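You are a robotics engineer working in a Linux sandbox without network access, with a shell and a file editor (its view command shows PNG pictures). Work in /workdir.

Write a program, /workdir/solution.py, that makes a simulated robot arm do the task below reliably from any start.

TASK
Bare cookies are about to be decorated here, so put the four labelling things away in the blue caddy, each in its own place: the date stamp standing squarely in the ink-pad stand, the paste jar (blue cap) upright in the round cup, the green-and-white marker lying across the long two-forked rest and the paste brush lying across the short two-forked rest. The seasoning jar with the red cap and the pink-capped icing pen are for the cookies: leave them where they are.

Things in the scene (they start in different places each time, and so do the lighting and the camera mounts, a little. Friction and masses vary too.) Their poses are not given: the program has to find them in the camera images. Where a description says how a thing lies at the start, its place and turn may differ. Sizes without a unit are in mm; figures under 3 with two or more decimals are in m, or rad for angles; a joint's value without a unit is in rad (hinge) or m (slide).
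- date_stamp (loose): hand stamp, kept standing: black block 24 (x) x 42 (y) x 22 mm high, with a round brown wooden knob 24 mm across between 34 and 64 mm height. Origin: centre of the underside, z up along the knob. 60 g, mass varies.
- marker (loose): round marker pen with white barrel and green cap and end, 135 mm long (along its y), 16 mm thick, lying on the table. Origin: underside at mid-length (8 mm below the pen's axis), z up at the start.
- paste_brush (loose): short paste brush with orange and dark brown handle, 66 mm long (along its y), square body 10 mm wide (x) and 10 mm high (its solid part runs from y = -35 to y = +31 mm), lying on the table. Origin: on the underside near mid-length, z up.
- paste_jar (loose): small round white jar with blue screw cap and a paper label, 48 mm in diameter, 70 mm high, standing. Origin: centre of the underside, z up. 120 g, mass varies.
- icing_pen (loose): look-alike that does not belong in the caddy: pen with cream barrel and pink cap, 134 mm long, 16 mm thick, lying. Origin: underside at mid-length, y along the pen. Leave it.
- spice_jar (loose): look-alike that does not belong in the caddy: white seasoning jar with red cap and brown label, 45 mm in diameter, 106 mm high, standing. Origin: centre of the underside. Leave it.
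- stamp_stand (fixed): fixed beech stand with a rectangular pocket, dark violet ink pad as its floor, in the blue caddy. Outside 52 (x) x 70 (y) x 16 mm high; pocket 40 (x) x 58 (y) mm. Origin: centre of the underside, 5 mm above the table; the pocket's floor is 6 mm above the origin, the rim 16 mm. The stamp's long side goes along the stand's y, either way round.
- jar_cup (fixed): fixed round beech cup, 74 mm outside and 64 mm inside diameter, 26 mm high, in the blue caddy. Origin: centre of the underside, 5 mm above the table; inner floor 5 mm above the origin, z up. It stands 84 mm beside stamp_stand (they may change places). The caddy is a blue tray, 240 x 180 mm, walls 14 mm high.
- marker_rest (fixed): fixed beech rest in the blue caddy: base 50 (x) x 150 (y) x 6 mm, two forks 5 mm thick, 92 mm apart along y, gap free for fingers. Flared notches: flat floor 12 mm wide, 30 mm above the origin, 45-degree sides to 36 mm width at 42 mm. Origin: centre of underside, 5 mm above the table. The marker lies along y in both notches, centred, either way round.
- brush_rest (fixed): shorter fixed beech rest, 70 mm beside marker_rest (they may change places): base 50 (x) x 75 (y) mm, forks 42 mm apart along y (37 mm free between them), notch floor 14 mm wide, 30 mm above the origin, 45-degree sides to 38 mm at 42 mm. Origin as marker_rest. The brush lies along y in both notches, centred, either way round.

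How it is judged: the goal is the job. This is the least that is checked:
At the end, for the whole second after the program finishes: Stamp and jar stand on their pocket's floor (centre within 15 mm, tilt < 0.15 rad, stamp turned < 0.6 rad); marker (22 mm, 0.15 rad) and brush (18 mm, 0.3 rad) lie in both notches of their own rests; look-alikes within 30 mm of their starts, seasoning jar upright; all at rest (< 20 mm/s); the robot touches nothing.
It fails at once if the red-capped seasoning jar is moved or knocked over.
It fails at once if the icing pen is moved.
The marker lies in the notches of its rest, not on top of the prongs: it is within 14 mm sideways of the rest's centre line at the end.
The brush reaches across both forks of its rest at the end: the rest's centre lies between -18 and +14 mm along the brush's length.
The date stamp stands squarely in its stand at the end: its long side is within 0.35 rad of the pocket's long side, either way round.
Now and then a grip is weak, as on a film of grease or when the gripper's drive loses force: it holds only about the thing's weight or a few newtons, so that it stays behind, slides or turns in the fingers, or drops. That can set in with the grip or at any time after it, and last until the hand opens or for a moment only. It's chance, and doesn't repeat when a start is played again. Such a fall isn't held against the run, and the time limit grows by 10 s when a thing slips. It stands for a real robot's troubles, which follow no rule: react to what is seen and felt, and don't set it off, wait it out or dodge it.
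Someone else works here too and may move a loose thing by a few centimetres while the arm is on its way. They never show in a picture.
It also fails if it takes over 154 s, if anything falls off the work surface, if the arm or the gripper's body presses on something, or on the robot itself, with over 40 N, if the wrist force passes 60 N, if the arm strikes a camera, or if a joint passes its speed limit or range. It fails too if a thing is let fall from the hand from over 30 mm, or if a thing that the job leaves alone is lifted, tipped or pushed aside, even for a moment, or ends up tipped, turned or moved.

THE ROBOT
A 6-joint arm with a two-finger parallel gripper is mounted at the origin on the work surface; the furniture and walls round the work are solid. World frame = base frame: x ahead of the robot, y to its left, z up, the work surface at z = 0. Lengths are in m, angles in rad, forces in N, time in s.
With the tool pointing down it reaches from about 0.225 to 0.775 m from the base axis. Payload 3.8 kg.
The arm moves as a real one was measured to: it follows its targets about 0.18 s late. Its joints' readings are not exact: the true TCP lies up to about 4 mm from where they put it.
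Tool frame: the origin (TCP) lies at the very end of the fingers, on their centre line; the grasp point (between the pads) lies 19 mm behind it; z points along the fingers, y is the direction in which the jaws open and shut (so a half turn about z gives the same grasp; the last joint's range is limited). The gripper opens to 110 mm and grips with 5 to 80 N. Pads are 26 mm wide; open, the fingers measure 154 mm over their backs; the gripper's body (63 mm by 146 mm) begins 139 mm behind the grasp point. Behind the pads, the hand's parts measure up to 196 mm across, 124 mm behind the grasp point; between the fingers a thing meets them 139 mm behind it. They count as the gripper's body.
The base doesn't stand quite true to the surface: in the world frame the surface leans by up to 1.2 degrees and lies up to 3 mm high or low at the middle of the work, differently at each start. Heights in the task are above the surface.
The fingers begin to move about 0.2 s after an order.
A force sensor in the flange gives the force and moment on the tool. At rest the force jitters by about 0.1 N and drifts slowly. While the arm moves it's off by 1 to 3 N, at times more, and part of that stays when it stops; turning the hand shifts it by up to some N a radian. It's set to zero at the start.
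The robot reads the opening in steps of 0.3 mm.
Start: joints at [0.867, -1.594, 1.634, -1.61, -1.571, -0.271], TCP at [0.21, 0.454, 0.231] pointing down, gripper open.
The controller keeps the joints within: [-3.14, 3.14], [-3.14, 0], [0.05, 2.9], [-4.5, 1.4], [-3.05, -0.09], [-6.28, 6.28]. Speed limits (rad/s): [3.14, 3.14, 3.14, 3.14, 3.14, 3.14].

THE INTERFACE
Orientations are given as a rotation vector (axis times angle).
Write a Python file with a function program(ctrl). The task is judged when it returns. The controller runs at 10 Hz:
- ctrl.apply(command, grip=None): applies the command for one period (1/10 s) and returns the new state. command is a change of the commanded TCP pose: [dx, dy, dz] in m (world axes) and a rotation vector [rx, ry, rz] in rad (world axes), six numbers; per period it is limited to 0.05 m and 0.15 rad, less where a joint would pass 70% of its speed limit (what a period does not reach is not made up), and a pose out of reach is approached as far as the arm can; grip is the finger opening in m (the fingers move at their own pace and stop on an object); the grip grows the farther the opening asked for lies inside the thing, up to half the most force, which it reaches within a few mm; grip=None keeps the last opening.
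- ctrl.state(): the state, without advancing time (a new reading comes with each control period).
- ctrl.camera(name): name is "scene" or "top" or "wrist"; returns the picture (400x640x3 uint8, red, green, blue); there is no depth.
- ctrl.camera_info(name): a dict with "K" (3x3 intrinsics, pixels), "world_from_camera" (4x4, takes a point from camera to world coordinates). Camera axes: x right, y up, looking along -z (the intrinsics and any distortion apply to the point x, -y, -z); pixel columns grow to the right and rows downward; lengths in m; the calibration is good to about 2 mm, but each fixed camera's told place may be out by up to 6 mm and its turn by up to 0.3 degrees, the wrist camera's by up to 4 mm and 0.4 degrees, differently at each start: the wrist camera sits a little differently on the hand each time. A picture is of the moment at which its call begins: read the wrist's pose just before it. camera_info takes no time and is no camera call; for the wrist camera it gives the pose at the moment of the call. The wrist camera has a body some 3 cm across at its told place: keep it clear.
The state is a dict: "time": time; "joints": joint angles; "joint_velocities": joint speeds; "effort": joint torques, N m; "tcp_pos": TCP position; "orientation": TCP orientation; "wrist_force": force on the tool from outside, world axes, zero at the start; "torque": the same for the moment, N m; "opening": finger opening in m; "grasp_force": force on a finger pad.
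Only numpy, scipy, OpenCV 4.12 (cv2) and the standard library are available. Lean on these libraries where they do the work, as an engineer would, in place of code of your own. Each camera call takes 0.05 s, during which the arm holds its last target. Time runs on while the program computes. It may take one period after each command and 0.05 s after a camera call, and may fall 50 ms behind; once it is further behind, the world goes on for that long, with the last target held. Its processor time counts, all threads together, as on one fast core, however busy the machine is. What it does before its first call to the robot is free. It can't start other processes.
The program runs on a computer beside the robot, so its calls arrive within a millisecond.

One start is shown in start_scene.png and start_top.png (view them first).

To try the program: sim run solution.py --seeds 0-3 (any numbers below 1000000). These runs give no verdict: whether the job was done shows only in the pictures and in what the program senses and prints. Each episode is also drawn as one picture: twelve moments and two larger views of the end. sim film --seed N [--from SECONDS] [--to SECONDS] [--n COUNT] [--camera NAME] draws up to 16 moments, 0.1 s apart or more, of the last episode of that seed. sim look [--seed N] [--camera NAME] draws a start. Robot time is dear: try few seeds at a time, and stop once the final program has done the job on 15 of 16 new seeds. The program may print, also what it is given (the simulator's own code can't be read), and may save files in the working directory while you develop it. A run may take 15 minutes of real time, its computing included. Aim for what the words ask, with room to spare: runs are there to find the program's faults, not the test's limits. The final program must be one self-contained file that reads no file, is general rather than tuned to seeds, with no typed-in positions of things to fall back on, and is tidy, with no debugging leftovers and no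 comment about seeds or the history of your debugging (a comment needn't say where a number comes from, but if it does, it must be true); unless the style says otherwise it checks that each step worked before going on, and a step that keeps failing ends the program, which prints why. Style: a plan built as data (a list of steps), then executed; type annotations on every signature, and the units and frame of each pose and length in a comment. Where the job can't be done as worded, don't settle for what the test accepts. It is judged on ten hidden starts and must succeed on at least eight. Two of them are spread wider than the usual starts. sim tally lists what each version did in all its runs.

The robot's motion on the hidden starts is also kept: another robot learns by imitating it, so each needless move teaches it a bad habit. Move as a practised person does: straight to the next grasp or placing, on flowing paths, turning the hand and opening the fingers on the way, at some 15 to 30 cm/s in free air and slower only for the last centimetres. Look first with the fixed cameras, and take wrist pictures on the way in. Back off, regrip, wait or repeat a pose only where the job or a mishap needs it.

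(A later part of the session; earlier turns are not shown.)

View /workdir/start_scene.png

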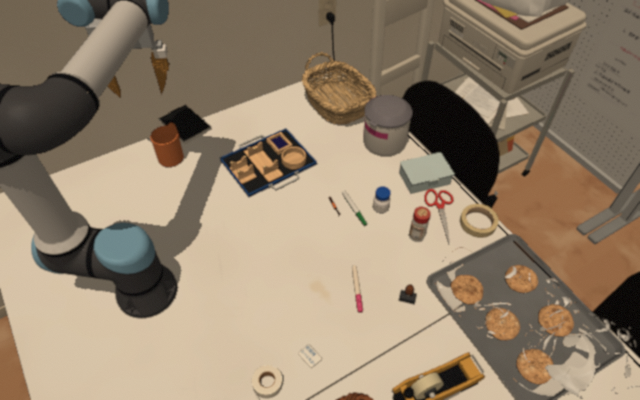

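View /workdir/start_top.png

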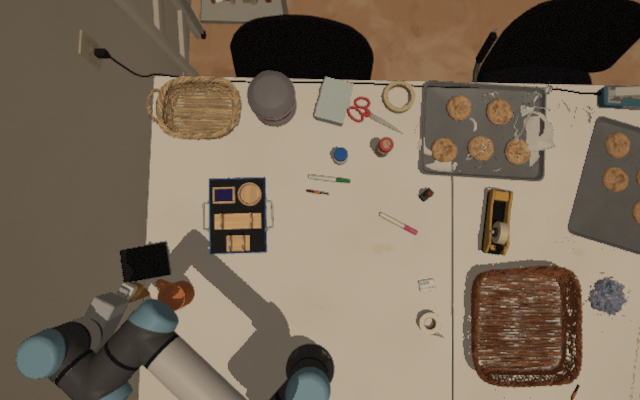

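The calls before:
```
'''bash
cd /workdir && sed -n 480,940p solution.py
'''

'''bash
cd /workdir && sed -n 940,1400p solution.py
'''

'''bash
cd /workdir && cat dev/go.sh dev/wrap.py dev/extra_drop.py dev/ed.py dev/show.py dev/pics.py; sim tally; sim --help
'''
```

```text
        return Estimate(self.pose, self.covariance + np.diag([level, level, height, turn]) ** 2)


def roughly(pose: Array, level: float = 0.008, height: float = 0.005, turn: float = 0.2) -> Estimate:
    """A pose known to the given standard deviations (m, m, rad)."""
    return Estimate(pose, np.zeros((4, 4))).loosened(level, height, turn)


def white_balance(picture: Array) -> Array:
    """The picture divided by the colour of the work surface, its commonest bright colour."""
    few = picture[::8, ::8].reshape(-1, 3)
    ranked = few[np.argsort(few.min(axis=1))]
    white = np.median(ranked[int(0.75 * len(ranked)):int(0.95 * len(ranked))], axis=0)
    return cv2.transform(picture.astype(np.float32), np.diag(1 / np.maximum(white, 1)))


def score(shot: Shot, patches: tuple[Patch, ...], poses: Array) -> Array:
    """How well the picture's colours agree with the patches at each pose (..., 4), from 0 to 1."""
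    total = np.ones(poses.shape[:-1])
    for patch in patches:
        match = patch.colour(shot.colours(shot.pixels(transform(poses, patch.points))))
        seen = np.isfinite(match).sum(axis=-1)
        if_unseen = 0.0 if patch is patches[0] else 0.8
        mean = np.where(seen > len(patch.points) / 4,
                        np.nansum(match, axis=-1) / np.maximum(seen, 1), if_unseen)
        total *= patch.floor + (1 - patch.floor) * mean
    return total


def search(shot: Shot, model: Model, centre: Array, reach: float) -> list[tuple[float, Array]]:
    """Likely (score, pose) pairs, best first, within `reach` (m) of `centre` (m) and at its height."""
    cell = 3 * MM
    anchor = model.patches[0].points.mean(axis=0)
    points, rgb = shot.plan_view(centre[:3] + (0, 0, anchor[2]), reach + np.hypot(*anchor[:2]), cell)
    match = np.nan_to_num(model.patches[0].colour(rgb))
    size = np.linalg.norm(model.patches[0].points.std(axis=0)) / cell
    spots = cv2.GaussianBlur(match, (0, 0), size) - cv2.blur(match, (int(7 * size) | 1,) * 2)
    radius = np.hypot(points[..., 0], points[..., 1])
    peaks = ((spots == cv2.dilate(spots, np.ones((5, 5)))) & (spots > 0.04)
             & (radius > ARM_REACH[0]) & (radius < ARM_REACH[1]))
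    if not peaks.any():
        return []
    promise = spots * (0.05 + cv2.blur(np.nan_to_num(bare(rgb)), (21, 21)) ** 2)
    seeds = points[peaks][np.argsort(-promise[peaks])[:30]]

    def about_anchor(tries: Array) -> Array:
        return np.concatenate([transform(tries, -anchor[None])[..., 0, :], tries[..., 3:]], axis=-1)

    def best_of(tries: Array) -> tuple[Array, Array]:
        scores = score(shot, model.patches, about_anchor(tries))
        rows = np.argsort(-scores.max(axis=1))[:4]
        return tries[rows, scores[rows].argmax(axis=1)], scores[rows].max(axis=1)

    turns = np.arange(0, max(model.period, 0.1), np.pi / 18)[:, None] * (0, 0, 0, 1)
    best, scores = best_of(np.pad(seeds, ((0, 0), (0, 1)))[:, None] + turns)
    nudges = np.array([(x, y, 0, yaw) for x in (0, -1, 1) for y in (0, -1, 1) for yaw in (0, -1, 1)])
    for step in (1.5, 1.0, 0.5):
        best, scores = best_of(best[:, None] + nudges * step * (cell, cell, 0, 0.1 * bool(model.period)))
    return [(float(value), pose) for value, pose in zip(scores, about_anchor(best)) if value > 0.08]


def swung(model: Model, pose: Array, angle: float) -> Array:
    """The pose turned by an angle (rad) about the model's most telling patch."""
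    pivot = np.append(model.patches[0].points.mean(axis=0), 0)
    return compose(compose(pose, pivot + (0, 0, 0, angle)), -pivot)


def face(shot: Shot, model: Model, pose: Array) -> Array:
    """The pose, or its reverse if the shading of the pale body clearly runs along that."""
    if model.pale_body is None:
        return pose
    poses = np.array([swung(model, pose, way + angle) for way in (0, np.pi) for angle in (0, -0.06, 0.06)])
    across = grid([0], np.linspace(-2, 2, 19) * model.bulk[:, 3].max() / MM, 0)
    points = (model.pale_body[:, None] + across).reshape(-1, 3)
    shade = lightness(shot.colours(shot.pixels(transform(poses, points))))
    slopes = np.nan_to_num(np.diff(np.log(shade + 0.05).reshape(len(poses), -1, len(across))))
    ahead, behind = np.abs(np.median(slopes, axis=1)).sum(axis=1).reshape(2, 3).max(axis=1)
    body = shot.colours(shot.pixels(transform(pose, model.pale_body)))
    return poses[3] if behind > 2.5 * ahead + 0.1 and np.isfinite(body).mean() > 0.6 else pose


@dataclass(frozen=True, eq=False)
class Crossings:
    """Where a model's edges were found in a picture."""
    points: Array   # (N, 3), m, model frame
    pixels: Array   # (N, 2), where each was found
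    normals: Array  # (N, 2), unit vectors across the edge in the picture
    weights: Array  # (N,), 1 / pixels; 0 where no edge was found
    sought: Array   # (N,), whether there was an edge to be seen

    def misfit(self, shot: Shot, pose: Array) -> Array:
        """Signed distances (pixels) from the model's edges at `pose` to those found."""
        return ((shot.pixels(transform(pose, self.points)) - self.pixels) * self.normals).sum(axis=1)

    def residuals(self, shot: Shot, pose: Array, knee: float) -> Array:
        """Weighted misfits, flattened beyond `knee` (pixels) so that stray edges count little."""
        misfit = self.misfit(shot, pose) / knee
        return self.weights * knee * np.sign(misfit) * np.sqrt(np.log1p(misfit ** 2))

    def agreement(self, shot: Shot, pose: Array) -> float:
        """The share of the edges sought that lie where the model at `pose` puts them."""
        fitting = (np.abs(self.misfit(shot, pose)) < 2) & (self.weights > 0)
        return float(fitting.sum() / max(self.sought.sum(), 1))


def find_edges(shot: Shot, edges: tuple[Edge, ...], pose: Array, span: float) -> Crossings:
    """Look `span` pixels to either side of each edge for the steepest fall of its contrast."""
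    top = np.concatenate([edge.top for edge in edges])
    foot = np.concatenate([edge.top - (0, 0, edge.depth) for edge in edges])
    outward = np.concatenate([edge.outward for edge in edges])
    along = np.concatenate([np.gradient(edge.top, axis=0) for edge in edges])
    at_top, at_foot, beyond, ahead = shot.pixels(np.stack(
        [transform(pose, points) for points in (top, foot, top + MM * outward, top + 0.01 * along)]))
    normals = (ahead - at_top)[:, ::-1] * (1, -1)
    normals *= np.sign((normals * (beyond - at_top)).sum(axis=1, keepdims=True))
    normals /= np.linalg.norm(normals, axis=1, keepdims=True) + 1e-12
    foot_shows = ((at_foot - at_top) * normals).sum(axis=1, keepdims=True) > 0
    start = np.where(foot_shows, at_foot, at_top)

    steps = np.arange(-round(span) - 2, round(span) + 3)
    rgb = shot.colours(start[:, None] + steps[:, None] * normals[:, None])
    counts = np.array([len(edge.top) for edge in edges])
    profile = np.concatenate([edge.contrast(part)
                              for edge, part in zip(edges, np.split(rgb, np.cumsum(counts)[:-1]))])
    fall = profile[:, :-2] - profile[:, 2:]
    peaks = (fall[:, 1:-1] > 0.03) & (fall[:, 1:-1] >= fall[:, :-2]) & (fall[:, 1:-1] >= fall[:, 2:])
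    index = 1 + np.where(peaks, fall[:, 1:-1] * np.exp(-0.5 * (steps[2:-2] / span) ** 2), 0).argmax(axis=1)
    before, peak, after = (fall[np.arange(len(fall)), index + shift] for shift in (-1, 0, 1))
    offset = steps[1:-1][index] + 0.5 * (before - after) / np.minimum(before - 2 * peak + after, -1e-6)
    sought = (np.isfinite(fall[:, round(span):round(span) + 3]).all(axis=1)
              & ~(foot_shows[:, 0] & np.repeat([edge.top_only for edge in edges], counts)))
    found = sought & peaks.any(axis=1)
    weights = np.repeat(4 / np.sqrt(np.minimum(counts, 8)), counts)
    return Crossings(np.where(foot_shows, foot, top), start + np.where(found, offset, 0)[:, None] * normals,
                     normals, weights * found, sought)


@dataclass(frozen=True, eq=False)
class Fit:
    """The outcome of fitting a model's edges to a picture."""
    estimate: Estimate
    in_view: float    # the share of the edges that could be seen
    agreement: float  # the share of those that fit


def fit(shot: Shot, model: Model, prior: Estimate) -> Fit:
    """Refine `prior` so that the model's edges lie on those in the picture."""
    whiten = np.linalg.inv(np.linalg.cholesky(prior.covariance))
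    doubt = np.clip(2 * np.sqrt(prior.covariance[0, 0] + 0.1 * prior.covariance[2, 2]), 0.004, 0.012)  # m
    widest = max(3, doubt * shot.K[0, 0] / np.linalg.norm(shot.camera[:3, 3] - prior.pose[:3]))
    pose = prior.pose
    for span in (widest, max(3, widest / 2.5), 3):
        found = find_edges(shot, model.edges, pose, span)
        solved = least_squares(
            lambda p: np.r_[found.residuals(shot, p, span / 4), whiten @ (p - prior.pose)],
            pose, x_scale=(MM, MM, MM, 0.02), method="lm", ftol=1e-3, max_nfev=50)
        pose = solved.x
    return Fit(Estimate(pose, np.linalg.inv(solved.jac.T @ solved.jac)),
               shot.view_of(model, pose), found.agreement(shot, pose))


def confirm(shot: Shot, model: Model, prior: Estimate) -> Fit:
    """The fit from `prior` or from its reverse; its agreement is 0 if the colours belie it."""
    result = fit(shot, model, prior)
    if model.pale_body is not None:
        faced = face(shot, model, result.estimate.pose)
        if faced is not result.estimate.pose:
            result = fit(shot, model, replace(prior, pose=faced))
    elif model.period > np.pi and result.agreement < 0.9:
        reverse = fit(shot, model, replace(prior, pose=swung(model, result.estimate.pose, np.pi)))
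        result = reverse if reverse.agreement > result.agreement + 0.1 else result
    essential = tuple(patch for patch in model.patches if patch.floor == 0)
    borne_out = result.in_view > 0.4 and score(shot, essential, result.estimate.pose) > 0.25
    return result if borne_out else replace(result, agreement=0.0)


def observe(shot: Shot, model: Model, prior: Estimate, reach: float) -> Fit:
    """The best fit of a thing where it is expected, or else within `reach` (m) of there."""
    fits = [confirm(shot, model, prior)]
    if fits[0].agreement < GOOD_FIT:
        height = max(np.sqrt(prior.covariance[2, 2]), 0.002)
        for _, pose in search(shot, model, prior.pose, reach)[:2]:
            if model.pale_body is not None and np.cos(pose[3] - prior.pose[3]) < 0:
                pose = swung(model, pose, np.pi)
            fits.append(confirm(shot, model, roughly(pose, 0.003, height)))
    return max(fits, key=lambda one: one.agreement)


def locate(top: Shot, scene: Shot, model: Model, least_score: float) -> Array | None:
    """The best world pose on the work surface in the top view, as the scene view bears out."""
    ranked = []
    for value, pose in search(top, model, WORK_MIDDLE, WORK_REACH)[:3]:
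        second = search(scene, model, pose, 0.025)
        ranked.append((value * (0.4 + 0.6 * (second[0][0] if second else 0)), pose))
    value, pose = max(ranked, key=lambda pair: pair[0], default=(0, None))
    if value < least_score:
        return None
    pose = face(top, model, pose)
    return fit(top, model, roughly(pose, 0.005, MM)).estimate.pose if model.edges else pose


def find_clutter(top: Shot) -> Array:
    """Points (N, 2; m, world) covered by anything bulky, whatever its height."""
    points, rgb = top.plan_view(WORK_MIDDLE, WORK_REACH, 0.01)
    covered = (lightness(rgb) < 0.75).astype(np.uint8)
    disc = cv2.getStructuringElement(cv2.MORPH_ELLIPSE, (9, 9))
    return points[cv2.morphologyEx(covered, cv2.MORPH_OPEN, disc) > 0][:, :2]


def calibrate_mount(shot: Shot, opening: float) -> Array | None:
    """The wrist camera's true pose (4x4, m, hand frame) from a shot measured in the hand frame."""
    doubt = np.array([0.002] * 3 + [0.0035] * 3)  # m and rad
    edges, origin, error = hand_edges(opening), np.zeros(4), np.zeros(6)

    def corrected(by: Array) -> Shot:
        return replace(shot, camera=shot.camera @ matrix(by[:3], Rotation.from_rotvec(by[3:])))

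    for span in (16, 8, 3, 2):
        found = find_edges(corrected(error), edges, origin, span)
        error = least_squares(lambda e: np.r_[found.residuals(corrected(e), origin, span / 3), e / doubt],
                              error, x_scale=doubt, method="lm", ftol=1e-4).x
    return corrected(error).camera if found.agreement(corrected(error), origin) > 0.6 else None


# -------------------------------------------------------------------------------------- routes

def lowest_clear(hands: Array, bulk: Array, obstacles: Array) -> Array:
    """The lowest TCP height (m, world) at each hand pose at which `bulk` passes over the obstacles.

    `bulk` is columns by their undersides in the hand frame, `obstacles` by their tops in the world.
    """
    centres = transform(hands, bulk[:, :3])[..., None, :2]
    gaps = np.linalg.norm(centres - obstacles[:, :2], axis=-1) - bulk[:, 3:] - obstacles[:, 3]
    tops = np.where(gaps < SIDE_MARGIN, obstacles[:, 2], 0.005)
    return (tops - bulk[:, 2:3]).max(axis=(-1, -2)) + TOP_MARGIN


def arch(start: Array, goal: Array, heights: Array, sweep: float) -> tuple[Array, float, float]:
    """Hand poses up from `start`, across and down to `goal`, with rounded corners.

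    `heights` (m, world) are the top of the straight rise, the two corners and the top of the
    straight descent; `sweep` (m) is how far the corners may reach along the way across. Also
    gives the lengths (m) of the straight rise and descent.
    """
    rise, first, second, descent = np.c_[[start[:2], start[:2], goal[:2], goal[:2]], heights]
    cut = (second - first) * min(0.5, sweep / (np.linalg.norm(second - first) + 1e-9))
    t = np.linspace(0, 1, 30)[:, None]
    corners = [(1 - t) ** 2 * a + 2 * t * (1 - t) * b + t ** 2 * c
               for a, b, c in ((rise, first, first + cut), (second - cut, second, descent))]
    knots = np.concatenate([[start[:3]], *corners, [goal[:3]]])
    along = np.r_[0, np.cumsum(np.linalg.norm(np.diff(knots, axis=0), axis=1))]
    even = np.linspace(0, along[-1], int(along[-1] / 0.004) + 5)
    share = ramp(even, along[1], along[-2] + 1e-6)[:, None]
    angles = start[3:] + (goal[3:] - start[3:]) * share ** 2 * (3 - 2 * share)
    path = np.c_[np.transpose([np.interp(even, along, axis) for axis in knots.T]), angles]
    return path, along[1], along[-1] - along[-2]


@dataclass(frozen=True, eq=False)
class Route:
    """A timed path of the hand."""
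    hands: Array    # (N, 5) hand poses
    times: Array    # (N,), s
    left: Array     # (N,), m of path still ahead
    rise: float     # m at its start that go straight up
    descent: float  # m at its end that go straight down


def timed(hands: Array, rise: float, descent: float, creep: float) -> Route:
    """Time a path within the limits of speed and acceleration, slowing to `creep` (m/s) at its end."""
    moves = np.diff(hands, axis=0)
    lengths = np.linalg.norm(moves[:, :3], axis=1) + 1e-9
    left = np.r_[np.cumsum(lengths[::-1])[::-1], 0]
    bend = np.linalg.norm(np.diff(moves[:, :3] / lengths[:, None], axis=0), axis=1) / lengths[1:]
    turn = np.linalg.norm(moves[1:, 3:], axis=1) / lengths[1:]
    speed = np.minimum(CRUISE_SPEED, creep + 2 * left + 25 * left ** 2)
    speed[1:-1] = np.min([speed[1:-1], np.sqrt(1.5 * ACCELERATION / (bend + 1e-9)),
                          TURN_SPEED / (turn + 1e-9)], axis=0)
    speed[[0, -1]] = 0.01
    speed = np.sqrt((speed ** 2 + 2 * ACCELERATION * np.abs(left[:, None] - left)).min(axis=1))
    return Route(hands, np.r_[0, np.cumsum(2 * lengths / (speed[:-1] + speed[1:]))], left, rise, descent)


def plan_route(start: Array, goal: Array, bulk: Array, obstacles: Array, lift: float = 0) -> Route:
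    """The lowest and roundest arch between two hand poses that keeps `bulk` off the obstacles.

    It begins by going straight up for at least `lift` (m).
    """
    if np.linalg.norm(goal[:2] - start[:2]) < 0.004 and np.abs(goal[3:] - start[3:]).max() < 0.1:
        return timed(np.linspace(start, goal, 20), 0, max(start[2] - goal[2], 0) + LOOK_AHEAD, CREEP_SPEED)
    floor = lowest_clear(np.linspace(start, goal, 40), bulk, obstacles)
    landing = goal[2] < floor[-1]
    rise, descent = max(start[2] + lift, floor[0]), floor[-1] + LOOK_AHEAD if landing else goal[2]
    bow = min(0.04, 0.2 * np.linalg.norm(goal[:2] - start[:2]) + 0.01)
    for extra, sweep in ((0, 0.16), (0.015, 0.16), (0.015, 0.09), (0.03, 0.09), (0.03, 0.04), (0.05, 0.01)):
        cruise = floor.max() + extra
        heights = [rise, max(cruise, rise + bow * (rise > start[2])), max(cruise, descent + bow * landing), descent]
        hands, up, down = arch(start, goal, np.array(heights), sweep)
        if is_clear(hands, up, down, bulk, obstacles):
            break
    return timed(hands, up, down, CREEP_SPEED if landing else CRUISE_SPEED)


def is_clear(hands: Array, rise: float, descent: float, bulk: Array, obstacles: Array) -> bool:
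    """Whether a path keeps clear between its straight rise and descent (m long)."""
    along = np.r_[0, np.cumsum(np.linalg.norm(np.diff(hands[:, :3], axis=0), axis=1))]
    free = hands[(along > rise) & (along < along[-1] - descent)][::3]
    return bool((free[:, 2] > lowest_clear(free, bulk, obstacles) - 0.008).all())


# ------------------------------------------------------------------------------------- the arm

class Arm:
    """The controller, with the commanded hand pose kept track of."""

    def __init__(self, ctrl: Any) -> None:
        self.ctrl = ctrl
        self.state: dict[str, Any] = ctrl.state()
        self.target = np.r_[self.state["tcp_pos"], self._rotation().as_euler("ZYX")[:2]]  # hand pose
        self.stride = np.zeros(5)  # the target's last change
        self.blank: Shot | None = None  # the wrist camera's calibrated view, hand frame

    def _rotation(self) -> Rotation:
        return Rotation.from_rotvec(self.state["orientation"]) * Rotation.from_rotvec([0, np.pi, 0])

    @property
    def frame(self) -> Array:
        """The measured hand frame (4x4, m) in the world."""
        return matrix(self.state["tcp_pos"], self._rotation())

    @property
    def pose(self) -> Array:
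        """The measured hand pose."""
        return np.r_[self.state["tcp_pos"],
                     self.target[3:] + wrap(self._rotation().as_euler("ZYX")[:2] - self.target[3:])]

    @property
    def opening(self) -> float:
        """The measured opening (m)."""
        return float(self.state["opening"])

    def step(self, hand: Array, grip: float | None = None) -> None:
        """Command a hand pose, as far as one period allows, and an opening (m)."""
        move = hand - self.target
        move /= max(1, np.linalg.norm(move[:3]) / 0.045, np.linalg.norm(move[3:]) / 0.14)
        turn = hand_rotation(self.target + move) * hand_rotation(self.target).inv()
        self.state = self.ctrl.apply([*move[:3], *turn.as_rotvec()], grip)
        self.target, self.stride = self.target + move, move

    def hold(self, periods: int, grip: float | None = None) -> None:
        """Keep the commanded pose."""
        for _ in range(periods):
            self.step(self.target, grip)

    def brake(self, grip: float | None = None) -> None:
        """Come to a smooth stop without going any lower, and command an opening (m)."""
        stride = np.where(np.arange(5) == 2, np.maximum(self.stride, 0), self.stride)
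        for share in (0.6, 0.25, 0) if self.stride.any() else ():
            self.step(self.target + share * stride, grip)

    def fixed_shot(self, name: str) -> Shot:
        """A picture by one of the cameras, measured in the world frame as the robot is told it."""
        info = self.ctrl.camera_info(name)
        return Shot(white_balance(self.ctrl.camera(name)), info["K"], info["world_from_camera"])

    def hand_shot(self) -> tuple[Shot, Array]:
        """A wrist picture measured in the hand frame, and that frame (4x4, m) in the world."""
        self.state = self.ctrl.state()
        frame = self.frame
        shot = replace(self.fixed_shot("wrist"), camera=self.blank.camera)
        return shot.without(hand_blinds(self.opening)), frame

    def wrist_shot(self) -> Shot:
        """A wrist picture measured in the world frame."""
        shot, frame = self.hand_shot()
        return shot.moved(frame)

    def view_of(self, model: Model, pose: Array) -> float:
        """The share of a model's edges at a world pose that a wrist picture would show now."""
        return self.blank.without(hand_blinds(self.opening)).moved(self.frame).view_of(model, pose)


class Flight:
    """The following of one route, whose end may be shifted on the way."""

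    def __init__(self, arm: Arm, route: Route) -> None:
        self.arm, self.route = arm, route
        self.goal = route.hands[-1]       # hand pose
        self.shift = np.zeros(5)          # of the commanded pose from the route
        self.clock, self.pace = 0.0, 1.0  # s along the route, and how fast that runs
        self.calm = np.array(arm.state["wrist_force"])  # N, world: the reading without contact
        self.touched = False

    @property
    def left(self) -> float:
        """The length (m) of the route still to be commanded."""
        return float(np.interp(self.clock, self.route.times, self.route.left))

    @property
    def risen(self) -> bool:
        return self.route.left[0] - self.left >= self.route.rise

    @property
    def entering(self) -> bool:
        """Whether the hand is on the last stretch, where it may no longer move sideways."""
        return self.left < self.route.descent - LOOK_AHEAD

    @property
    def done(self) -> bool:
        return self.touched or (self.left == 0 and np.allclose(self.arm.target, self.goal, atol=5e-4))

    def stays_clear(self, bulk: Array, obstacles: Array) -> bool:
        """Whether the rest of the route is still clear when it is shifted to end at the goal."""
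        ahead = self.route.hands[self.route.left <= self.left] + self.goal - self.route.hands[-1]
        return is_clear(ahead, 0, self.route.descent, bulk, obstacles)

    def advance(self, grip: float | None = None, may_enter: bool = True) -> None:
        """Move on by one period; the last stretch waits for `may_enter` and for any shift."""
        lack = self.goal - self.route.hands[-1] - self.shift
        periods_needed = max(np.linalg.norm(lack[:2]) / 0.012, abs(lack[3]) / 0.07)
        self.shift = self.shift + lack * min(0.6, 1 / max(periods_needed, 1e-9))
        entry = np.interp(LOOK_AHEAD - self.route.descent - 1e-4, -self.route.left, self.route.times)
        pace = 1.0
        if periods_needed > 0.5 or not may_enter:
            pace = np.clip((entry - self.clock) / PERIOD / (periods_needed + 1), 0, 1)
        self.pace = min(pace, self.pace + 0.35)
        self.clock += self.pace * PERIOD
        on_route = np.array([np.interp(self.clock, self.route.times, axis) for axis in self.route.hands.T])
        self.arm.step(on_route + self.shift, grip)
        self.feel()

    def feel(self) -> None:
        """Stop pressing if the hand has met something."""
        push = self.arm.state["wrist_force"] - self.calm
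        if self.risen and (np.linalg.norm(push) > BUMP_FORCE or (self.entering and push[2] > TOUCH_FORCE)):
            self.touched = True
            self.arm.step(self.arm.pose + np.r_[push / np.linalg.norm(push) * MM, 0, 0])
        elif not self.entering:
            self.calm = self.calm + 0.5 * push

    def finish(self, grip: float | None = None) -> None:
        """Fly what is left of the route and wait for the arm, which lags, to get to its end."""
        while not self.done:
            self.advance(grip if self.risen else None)
        for _ in range(6):
            if self.touched or np.linalg.norm(self.arm.pose[:3] - self.arm.target[:3]) < 0.003:
                return
            self.arm.hold(1)
            self.feel()
        self.arm.target = self.arm.pose  # the controller has cut a command short
        self.arm.step(self.goal)
        self.arm.hold(3)


# --------------------------------------------------------------------------------------- steps

class Failure(Exception):
    """The job cannot go on."""


class Mishap(Exception):
```

```text
class Mishap(Exception):
    """Something went wrong with a thing that finding it anew may put right."""

    def __init__(self, thing: Thing, what: str) -> None:
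        super().__init__(f"the {thing.name} {what}")
        self.thing = thing


class Job:
    """What is known about the scene. All poses are in the world frame, but for `held`."""

    def __init__(self, arm: Arm) -> None:
        self.arm = arm
        self.layout = LAYOUTS[0]
        self.caddy = roughly(np.zeros(4))
        self.poses: dict[Thing, Estimate] = {}
        self.stances = {thing: thing.upright for thing in THINGS}
        self.origins: dict[Thing, Array] = {}  # the pose from which each was first picked up
        self.stowed: set[Thing] = set()
        self.look_alikes: dict[Model, Array] = {}
        self.clutter = np.empty((0, 2))        # m
        self.held = np.zeros(4)                # pose of the thing in the fingers, hand frame
        self.held_opening = 0.0                # m, as read when it was gripped

    def slot(self, thing: Thing) -> Array:
        """The pose of a thing when it is put away."""
        return compose(self.caddy.pose, self.layout.slots[thing.name])

    def is_in_slot(self, thing: Thing, seen: Fit) -> bool:
        """Whether the thing is seen level and as good as in its slot."""
        x, y, z, yaw = compose(invert(self.slot(thing)), seen.estimate.pose)
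        near = (np.abs([x, y, wrap(yaw, np.pi)]) < thing.tolerance).all() and abs(z) < 0.012
        return bool(near and seen.agreement > GOOD_FIT)

    def is_by_caddy(self, points: Array) -> Array:
        """Whether points (N, 2; m) lie in the caddy or close beside it."""
        local = transform(invert(self.caddy.pose), np.pad(points, ((0, 0), (0, 1))))
        return (np.abs(local[:, :2]) < (0.15, 0.13)).all(axis=1)

    def obstacles(self, target: Thing, with_target: bool) -> Array:
        """What stands on the surface, as columns [x, y, top, radius] (m).

        Things yet to be fetched count as wider, since somebody may have moved them.
        """
        standing = [(self.layout.model, self.caddy.pose, 0.0)]
        standing += [(model, pose, 0.0) for model, pose in self.look_alikes.items()]
        standing += [(self.stances[thing].model, seen.pose, 0.035 * (thing not in {target, *self.stowed}))
                     for thing, seen in self.poses.items() if with_target or thing is not target]
        return np.concatenate([np.c_[transform(pose, model.bulk[:, :3]), model.bulk[:, 3] + extra]
                               for model, pose, extra in standing])

    def roomy_yaw(self, thing: Thing, tcp: Array, outline: Array) -> float:
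        """The yaw (rad), near the present one, that leaves room round a hand with its TCP at `tcp` (m).

        `outline` is the points (N, 3; m, hand frame) of the hand and arm that need the room.
        """
        now = self.arm.target[3]
        yaws = np.clip(now + np.linspace(-np.pi, np.pi, 49), -MAX_YAW, MAX_YAW)
        points = transform(np.c_[np.tile(tcp, (len(yaws), 1)), yaws], outline)[..., :2]
        obstacles = self.obstacles(thing, with_target=False)
        tall = obstacles[obstacles[:, 2] > tcp[2] + 0.015]
        near = np.r_[tall[:, [0, 1, 3]], np.pad(self.clutter, ((0, 0), (0, 1)))]
        gaps = (np.linalg.norm(points[..., None, :] - near[:, :2], axis=-1) - near[:, 2]).min(axis=(1, 2))
        radii = np.linalg.norm(points, axis=-1)
        overreach = np.maximum(radii - ARM_REACH[1] + 0.05, ARM_REACH[0] + 0.1 - radii).max(axis=1)
        cramp = np.maximum(0.05 - gaps, 0) + np.maximum(overreach, 0)
        return float(yaws[np.argmin(np.abs(yaws - now) + 100 * cramp)])

    def best_yaw(self, thing: Thing, pose: Array, opening: float) -> float:
        """The hand's yaw (rad) for a thing at `pose` with the fingers at an opening (m)."""
        stance = self.stances[thing]
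        grasp = stance.grasp(pose, self.arm.target[3])
        if stance.period:
            return grasp[3] - stance.period * np.sign(grasp[3]) * (abs(grasp[3]) > MAX_YAW)
        return self.roomy_yaw(thing, grasp[:3], grid([0], np.array([-1, 1]) * (opening / MM / 2 + 30), 0))

    def track_caddy(self, shot: Shot) -> None:
        """Update the caddy's pose from a wrist picture, if it shows enough of it.

        The arm's own error changes from place to place, so earlier pictures count for little.
        """
        result = fit(shot, self.layout.model, self.caddy.loosened(0.006, 0.001, 0.005))
        if result.in_view > 0.2 and result.agreement > GOOD_FIT:
            self.caddy = result.estimate


def close_fingers(arm: Arm, width: float) -> bool:
    """Shut the fingers; gives whether they stopped on something of about this width (m)."""
    start = arm.opening
    for _ in range(10):
        before = arm.opening
        arm.hold(1, 0.0)
        if arm.opening < start - 0.003 and (arm.state["grasp_force"] > 20 or before - arm.opening < MM):
            break
    return max(0.002, width - 0.014) < arm.opening < width + 0.005  # the pads give by some mm


def check_grip(job: Job, thing: Thing) -> None:
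    """Raise a Mishap if the fingers have shut, and note where the thing will have come down."""
    if job.arm.opening < 0.5 * job.held_opening:
        place, before = job.arm.pose[:2], job.poses[thing].pose
        if np.linalg.norm(place - before[:2]) > 0.02:
            job.poses[thing] = roughly(np.r_[place, job.origins[thing][2], job.arm.pose[3] + job.held[3]])
        raise Mishap(thing, "slipped out of the fingers")


def open_fingers(arm: Arm, opening: float) -> None:
    """Open the fingers to an opening (m) and wait for them."""
    for _ in range(10):
        arm.hold(1, opening)
        if arm.opening > opening - 0.004:
            return
    raise Failure("the fingers do not open")


class Step(Protocol):
    def run(self, job: Job) -> list[Step]:
        """Do the step and check it. Gives any steps to do next; raises Mishap or Failure."""


@dataclass(frozen=True)
class Survey:
    """Find everything with the fixed cameras, and calibrate the wrist camera on the fingers."""

    def run(self, job: Job) -> list[Step]:
        arm = job.arm
        top, scene, wrist = (arm.fixed_shot(name) for name in ("top", "scene", "wrist"))
        mount = calibrate_mount(wrist.moved(np.linalg.inv(arm.frame)), arm.opening)
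        if mount is None:
            raise Failure("the wrist camera does not show the fingers")
        arm.blank = replace(wrist, camera=mount)

        def required(name: str, model: Model) -> Array:
            pose = locate(top, scene, model, 0.08)
            if pose is None:
                raise Failure(f"the {name} is nowhere to be seen")
            return pose

        job.layout = max(LAYOUTS, key=lambda layout: max(
            (value for value, _ in search(top, layout.model, WORK_MIDDLE, WORK_REACH)), default=0))
        job.caddy = roughly(required("caddy", job.layout.model), turn=0.03)
        job.poses = {thing: roughly(required(thing.name, thing.upright.model)) for thing in THINGS}
        job.look_alikes = {model: required(name, model) for name, model in LOOK_ALIKES.items()}
        clutter = find_clutter(top)
        job.clutter = clutter[~job.is_by_caddy(clutter)]
        return []


@dataclass(frozen=True)
class Pick:
    """Fly to a thing, correcting the aim by wrist pictures, and grip it."""
    thing: Thing

    def run(self, job: Job) -> list[Step]:
        arm, thing = job.arm, self.thing
        flight = self.approach(job)
        flight.finish()
        if flight.touched:
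            if arm.pose[2] > flight.goal[2] + 0.012:
                raise Mishap(thing, "could not be reached: the fingers met something")
            arm.step(arm.target + (0, 0, 0.002, 0, 0))
        if not close_fingers(arm, thing.width):
            raise Mishap(thing, "was not gripped")
        x, _, z, yaw = compose(invert(arm.pose), job.poses[thing].pose)
        job.held = np.array([x, 0, min(z, -0.002), np.pi * round(yaw / np.pi)])
        job.held_opening = arm.opening
        job.origins.setdefault(thing, job.poses[thing].pose)
        return []

    def approach(self, job: Job) -> Flight:
        """Fly in, taking pictures whenever the thing is in view, up to the last millimetres."""
        arm, thing, stance = job.arm, self.thing, job.stances[self.thing]
        pose = job.poses[thing].pose
        opening = thing.width + 0.024
        goal = stance.grasp(pose, job.best_yaw(thing, pose, opening))
        if lowest_clear(goal, hand_bulk(opening), job.obstacles(thing, False)) > goal[2] + 0.03:
            opening -= 0.008
        bulk = hand_bulk(opening)
        flight = Flight(arm, plan_route(arm.target, goal, bulk, job.obstacles(thing, True)))
        seen, last_picture, last_progress = False, -np.inf, arm.state["time"]
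        while not flight.touched and (flight.left > 0.004 or not seen):
            left = flight.left
            flight.advance(opening if flight.risen else None, may_enter=seen)
            now = arm.state["time"]
            last_progress = now if flight.left < left else last_progress
            if now - last_progress > 1.2:
                raise Mishap(thing, "is not where it was")
            if (not flight.risen or flight.left > 0.24 or now - last_picture < (0.3 if seen else 0.2)
                    or arm.view_of(stance.model, job.poses[thing].pose) < 0.55):
                continue
            last_picture = now
            result = observe(arm.wrist_shot(), stance.model, job.poses[thing].loosened(0.0015, 0.0007, 0.02), 0.09)
            if result.agreement < FAIR_FIT:
                continue
            seen, job.poses[thing] = True, result.estimate
            goal = stance.grasp(result.estimate.pose, flight.goal[3])
            jump, flight.goal = np.linalg.norm(goal[:2] - flight.goal[:2]), goal
            obstacles = job.obstacles(thing, True)
            if jump > 0.008 and (flight.entering or not flight.stays_clear(bulk, obstacles)):
                arm.brake()
                flight = Flight(arm, plan_route(arm.target, goal, bulk, obstacles))
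        return flight


@dataclass(frozen=True)
class Place:
    """Carry the held thing to its slot, correcting the aim by wrist pictures, and let it go."""
    thing: Thing

    def run(self, job: Job) -> list[Step]:
        arm, thing = job.arm, self.thing
        opening = thing.width + 0.018
        self.carry(job, opening).finish()
        open_fingers(arm, opening)
        expected = roughly(compose(arm.pose, job.held), 0.004, 0.002, 0.05)
        shot = arm.wrist_shot()
        job.track_caddy(shot)
        result = confirm(shot, thing.upright.model, expected)
        job.poses[thing] = result.estimate if result.agreement > FAIR_FIT else expected
        if not job.is_in_slot(thing, result):
            raise Mishap(thing, "is not seen in its place")
        job.stowed.add(thing)
        return []

    def carry(self, job: Job, opening: float) -> Flight:
        """Fly to the slot, where the fingers will go to an opening (m), and watch the grip."""
        arm, thing = job.arm, self.thing
        start, obstacles = arm.target, job.obstacles(thing, False)
        tall = thing.fallen is not None  # such a thing can slide far and still be in the fingers
        gripped_at = self.seen_height(job, arm.hand_shot()[0]) if tall else np.nan
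        goal = self.goal(job, job.best_yaw(thing, job.slot(thing), opening))
        flight = Flight(arm, plan_route(start, goal, self.bulk(job), obstacles, lift=0.04 * tall))
        lifted, last_picture = not tall, -np.inf
        while not flight.done:
            flight.advance()
            check_grip(job, thing)
            now, rise = arm.state["time"], arm.pose[2] - start[2]
            if not lifted and rise > 0.009:
                lifted, last_picture = True, now
                if gripped_at - self.seen_height(job, arm.hand_shot()[0]) > 0.6 * rise:
                    Flight(arm, plan_route(arm.pose, start, self.bulk(job), obstacles)).finish()
                    raise Mishap(thing, "stayed behind in a weak grip")
            elif flight.risen and 0.004 < flight.left < 0.24 and now - last_picture > 0.3:
                last_picture = now
                shot, frame = arm.hand_shot()
                slide = gripped_at - self.seen_height(job, shot) if tall else 0
                if slide > 0.006:
                    print(f"At {now:.1f} s the {thing.name} had slid {slide / MM:.0f} mm in the fingers.")
                    job.held, gripped_at = job.held - (0, 0, slide, 0), gripped_at - slide
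                job.track_caddy(shot.without([self.corners(job)]).moved(frame))
                flight.goal = self.goal(job, flight.goal[3])
        return flight

    def goal(self, job: Job, near_yaw: float) -> Array:
        """The hand pose at which to let go, turned least from a yaw (rad)."""
        slot = job.slot(self.thing) + (0, 0, RELEASE_HEIGHT, 0)
        yaw = self.thing.upright.grasp(slot, near_yaw)[3]
        return np.append(compose(np.append(slot[:3], yaw), -job.held * (1, 1, 1, 0)), 0)

    def bulk(self, job: Job) -> Array:
        """The fingers and the held thing as columns [x, y, underside, radius] (m, hand frame)."""
        own = self.thing.upright.model.bulk
        return np.r_[hand_bulk(self.thing.width), np.c_[transform(job.held, own[:, :3] * (1, 1, 0)), own[:, 3]]]

    def corners(self, job: Job) -> Array:
        """The corners (m, hand frame) of a box round the held thing."""
        own = self.thing.upright.model.bulk / MM
        length, width = (own[:, 0] + own[:, 3]).max(), self.thing.width / MM / 2
        return transform(job.held, np.concatenate(
            [grid([-length, length], [-width, width], z) for z in (0, own[:, 2].max())]))

    def seen_height(self, job: Job, shot: Shot) -> float:
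        """The held thing's height (m, hand frame) in a shot in that frame; NaN if it is unclear."""
        result = fit(shot, self.thing.upright.model, roughly(job.held, 0.0004, 0.02, 0.01))
        return result.estimate.pose[2] if result.agreement > 0.55 else np.nan


@dataclass(frozen=True)
class StandUp:
    """Swing the fallen thing that is held upright, and stand it on the open surface."""
    thing: Thing

    def run(self, job: Job) -> list[Step]:
        arm, thing, fallen = job.arm, self.thing, self.thing.fallen
        spot = job.poses[thing].pose[:3]
        if job.is_by_caddy(spot[None, :2])[0]:
            spot = job.origins[thing][:3]
        swing = -1.4  # rad; from the tilt that is left it settles by itself
        tcp = Rotation.from_euler("Y", swing).apply(fallen.tcp - fallen.base) + (0, 0, fallen.base[2] * np.cos(swing))
        yaw = job.roomy_yaw(thing, spot + (0, 0, 0.07), grid([-60, -150, -300], [-70, 70], 0))
        goal = np.r_[transform(np.append(spot, yaw), tcp[None])[0], yaw, fallen.pitch + swing]
        bulk = np.r_[hand_bulk(thing.width), columns(grid([0], [0], -55), 55)]
        flight = Flight(arm, plan_route(arm.target, goal, bulk, job.obstacles(thing, False)))
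        while not flight.done:
            flight.advance()
            check_grip(job, thing)
        flight.finish()
        open_fingers(arm, thing.width + 0.024)
        job.stances[thing], job.poses[thing] = thing.upright, roughly(np.append(spot, yaw))
        return [Find(thing)]


@dataclass(frozen=True)
class Find:
    """Look for a thing anew, first from where the hand is, and give the steps that it now needs."""
    thing: Thing

    def run(self, job: Job) -> list[Step]:
        arm, thing = job.arm, self.thing
        job.stowed.discard(thing)
        opening = max(arm.opening, thing.width + 0.018)
        arm.brake(opening)
        open_fingers(arm, opening)
        stance, seen = self.look(job)
        if seen.agreement < GOOD_FIT or seen.in_view < 0.8 or abs(arm.target[4]) > 0.1:
            for lookout in self.lookouts(job):
                route = plan_route(arm.target, lookout, hand_bulk(opening), job.obstacles(thing, True))
                Flight(arm, route).finish()
                stance, seen = self.look(job)
                if seen.agreement > FAIR_FIT:
                    break
            else:
                raise Mishap(thing, "cannot be found")
        job.stances[thing], job.poses[thing] = stance, seen.estimate.loosened(0.002, 0.002, 0.05)
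        if stance is thing.fallen:
            return [Pick(thing), StandUp(thing)]
        if not job.is_in_slot(thing, seen):
            return [Pick(thing), Place(thing)]
        job.stowed.add(thing)
        return []

    def look(self, job: Job) -> tuple[Stance, Fit]:
        """The stance and fit that a wrist picture bears out best near where the thing should be."""
        shot, pose = job.arm.wrist_shot(), job.poses[self.thing].pose
        heights = [pose[2]]
        if job.is_by_caddy(pose[None, :2])[0]:
            heights = job.caddy.pose[2] + np.array([0.003, 0.018, 0.036])
        options = [(stance, observe(shot, stance.model, roughly(np.r_[pose[:2], z, pose[3]], 0.004), 0.2))
                   for stance in (self.thing.upright, self.thing.fallen) if stance for z in heights]
        return max(options, key=lambda option: option[1].agreement + 0.1 * (option[0] is self.thing.upright))

    def lookouts(self, job: Job) -> Iterator[Array]:
        """Hand poses to look from: over the expected place, then where the fixed cameras suggest."""
        arm, thing = job.arm, self.thing

        def over(pose: Array, yaw: float) -> Array:
            return np.append(compose(np.r_[pose[:2], 0.15, yaw], (-0.04, 0, 0, 0)), 0)

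        yield over(job.poses[thing].pose, arm.target[3])
        yield over(job.poses[thing].pose, arm.target[3] - np.copysign(2, arm.target[3]))
        top, scene = arm.fixed_shot("top"), arm.fixed_shot("scene")
        for stance in filter(None, (thing.upright, thing.fallen)):
            pose = locate(top, scene, stance.model, 0.4)
            if pose is not None:
                job.poses[thing] = roughly(pose)
                yield over(pose, arm.target[3])


@dataclass(frozen=True)
class Withdraw:
    """Lift the hand clear, and check that nothing in view has left its place."""

    def run(self, job: Job) -> list[Step]:
        arm = job.arm
        path = np.linspace(arm.target, arm.target + (0, 0, 0.09, 0, 0), 20)
        Flight(arm, timed(path, 0.09, 0, CRUISE_SPEED)).finish()
        shot = arm.wrist_shot()
        for thing in THINGS:
            result = fit(shot, thing.upright.model, job.poses[thing].loosened(0.003, 0.003, 0.05))
            if result.in_view > 0.8 and result.agreement < FAIR_FIT:
                raise Mishap(thing, "has left its place")
        return []


PLAN: list[Step] = [
    Survey(),
    Pick(JAR), Place(JAR),
    Pick(STAMP), Place(STAMP),
    Pick(MARKER), Place(MARKER),
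    Pick(BRUSH), Place(BRUSH),
    Withdraw(),
]


def execute(plan: list[Step], job: Job) -> None:
    """Run the steps in order. After a mishap, finding the thing takes the place of its steps."""
    pending, mishaps = list(plan), Counter()
    while pending:
        try:
            pending = pending[0].run(job) + pending[1:]
        except Mishap as mishap:
            mishaps[mishap.thing] += 1
            if mishaps[mishap.thing] > MAX_MISHAPS:
                raise Failure(f"{mishap}, after {MAX_MISHAPS} earlier mishaps with it") from mishap
            print(f"At {job.arm.state['time']:.1f} s {mishap}.")
            pending = [Find(mishap.thing)] + [
                step for step in pending if getattr(step, "thing", None) is not mishap.thing]


def program(ctrl: Any) -> None:
    cv2.setNumThreads(1)
    try:
        execute(PLAN, Job(Arm(ctrl)))
    except Failure as failure:
        print(f"Stopped: {failure}.")
    else:
        print("All four things are in their places.")
```

```text
#!/bin/bash
# usage: go.sh runname seeds [extra]
cd /workdir
python3 - "$1" "$3" <<'P'
import sys
w=open('dev/wrap.py').read()
if sys.argv[2]: w=w.replace('#EXTRA',open('dev/'+sys.argv[2]).read())
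open('dev/recorded.py','w').write(open('solution.py').read()+f'\n_RUN={sys.argv[1]!r}\n'+w)
P
sim run dev/recorded.py --seeds $2

# ---- development recorder
import pickle as _pk, os as _os, traceback as _tb, time as _time
_orig=program
_LOG=dict(steps=[],pics=[],events=[],touch=[])
class _Rec:
    def __init__(s,c): s.c=c; s.tag=''
    def state(s): return s.c.state()
    def apply(s,cmd,grip=None):
        cmd,grip=_hook(s,cmd,grip)
        st=s.c.apply(cmd,grip); _LOG['steps'].append((s.tag,np.array(cmd),grip,st)); return st
    def camera_info(s,n): return s.c.camera_info(n)
    def camera(s,n):
        st=s.c.state(); i=s.c.camera_info(n); im=s.c.camera(n); _LOG['pics'].append((s.tag,n,st,i,im)); return im
def _hook(rec,cmd,grip): return cmd,grip
def _wrap(cls):
    run=cls.run
    def r(self,job):
        tag=cls.__name__+' '+(self.thing.name if hasattr(self,'thing') else '')
        job.arm.ctrl.tag=tag; t0=job.arm.state['time']; err=None
        try: return run(self,job)
        except Exception as e: err=str(e); raise
        finally:
            _LOG['events'].append((tag,t0,job.arm.state['time'],err,{t.name:e.pose for t,e in job.poses.items()},job.caddy.pose,np.array(job.held),LAYOUTS.index(job.layout),job.arm.pose,job.arm.blank.camera))
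    cls.run=r
for _n in ('Survey','Pick','Place','Withdraw','Find','StandUp'):
    if _n in globals(): _wrap(globals()[_n])
#EXTRA
def program(ctrl):
    try: _orig(_Rec(ctrl))
    except Exception: print(_tb.format_exc()); 
    finally:
        c=_LOG['pics'][0][3]['world_from_camera'][:3,3]
        name='%s_%04d'%(_RUN,int(abs(c[0]*1e7))%10000)
        _pk.dump(_LOG,open(f'/workdir/data/{name}.pkl','wb')); print('log',name)
# emulate a drop: open the fingers briefly once, part of the way through the carry
_DROP={'Place paste jar':16,'Place date stamp':15,'Place marker':17,'Place paste brush':13}
_cnt={}
def _hook(rec,cmd,grip):
    if rec.tag in _DROP:
        k=_cnt[rec.tag]=_cnt.get(rec.tag,0)+1
        if k==_DROP[rec.tag]: grip=rec.c.state()['opening']+.014
        if k==_DROP[rec.tag]+2: grip=0.0
    return cmd,grip
s=open('/workdir/solution.py').read()
def rep(a,b):
    global s
    assert s.count(a)>=1,a
    s=s.replace(a,b)
def between(a,b,new):
    global s
    i=s.index(a); j=s.index(b,i) if b else len(s)
    s=s[:i]+new+s[j:]
def done(): open('/workdir/solution.py','w').write(s)
import sys,pickle,numpy as np,cv2
np.set_printoptions(precision=1,suppress=True,linewidth=220)
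def L(n): return pickle.load(open(f'/workdir/data/{n}.pkl','rb'))
if __name__=='__main__':
  for n in sys.argv[1:]:
    g=L(n); print(n)
    for e in g['events']:
        S=[s for s in g['steps'] if e[1]<s[3]['time']<=e[2]]
        F=np.array([s[3]['wrist_force'] for s in S]) if S else np.zeros((1,3))
        print('  %-18s %5.1f-%5.1f'%e[:3],e[3] or '','hand',e[8]*1e3,'held',e[6]*1e3,'caddy',e[5]*1e3,'maxF %.0f'%np.abs(F-np.median(F,0)).max(),'zmax %.0f'%max([s[3]['tcp_pos'][2]*1e3 for s in S],default=0), 'grip %.1f/%.0f'%((S[len(S)//2][3]['opening']*1e3,S[len(S)//2][3]['grasp_force']) if S else (0,0)))
from show import *
g=L(sys.argv[1]); t0,t1=map(float,sys.argv[2:4]); I=[]
for t,n,s,i,im in g['pics']:
    if t0<=s['time']<=t1:
        im=im.copy(); cv2.putText(im,'%.2f %s z%.0f'%(s['time'],t,s['tcp_pos'][2]*1e3),(5,20),0,.6,(255,255,0),2); I.append(im)
I=I[:12]; I+=[I[0]*0]*(-len(I)%3)
cv2.imwrite('/workdir/'+(sys.argv[4] if len(sys.argv)>4 else 'm.png'),np.vstack([np.hstack(I[i:i+3]) for i in range(0,len(I),3)])[...,::-1])
version 1, dev/probe0.py: 20 runs, on seeds 0-19; peak wrist force 0 N, highest fall 0 mm, largest shift of a thing to be left alone 0 mm
version 2, dev/probe1.py: 1 runs, on seeds 1; peak wrist force 16 N, highest fall 0 mm, largest shift of a thing to be left alone 0 mm
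version 3, dev/recorded.py: 3 runs, on seeds 2-4; peak wrist force 37 N, highest fall 0 mm, largest shift of a thing to be left alone 0 mm
version 4, dev/recorded.py: 4 runs, on seeds 5-8; peak wrist force 0 N, highest fall 0 mm, largest shift of a thing to be left alone 0 mm
version 5, dev/recorded.py: 4 runs, on seeds 5-8; peak wrist force 27 N, highest fall 1 mm, largest shift of a thing to be left alone 0 mm
version 6, dev/recorded.py: 6 runs, on seeds 8-13; peak wrist force 33 N, highest fall 3 mm, largest shift of a thing to be left alone 0 mm
version 7, dev/recorded.py: 2 runs, on seeds 14-15; peak wrist force 50 N, highest fall 54 mm, largest shift of a thing to be left alone 0 mm
The program as it stands hasn't run.
usage: sim [-h] {run,look,film,tally} ...

positional arguments:
  {run,look,film,tally}

options:
  -h, --help            show this help message and exit
```

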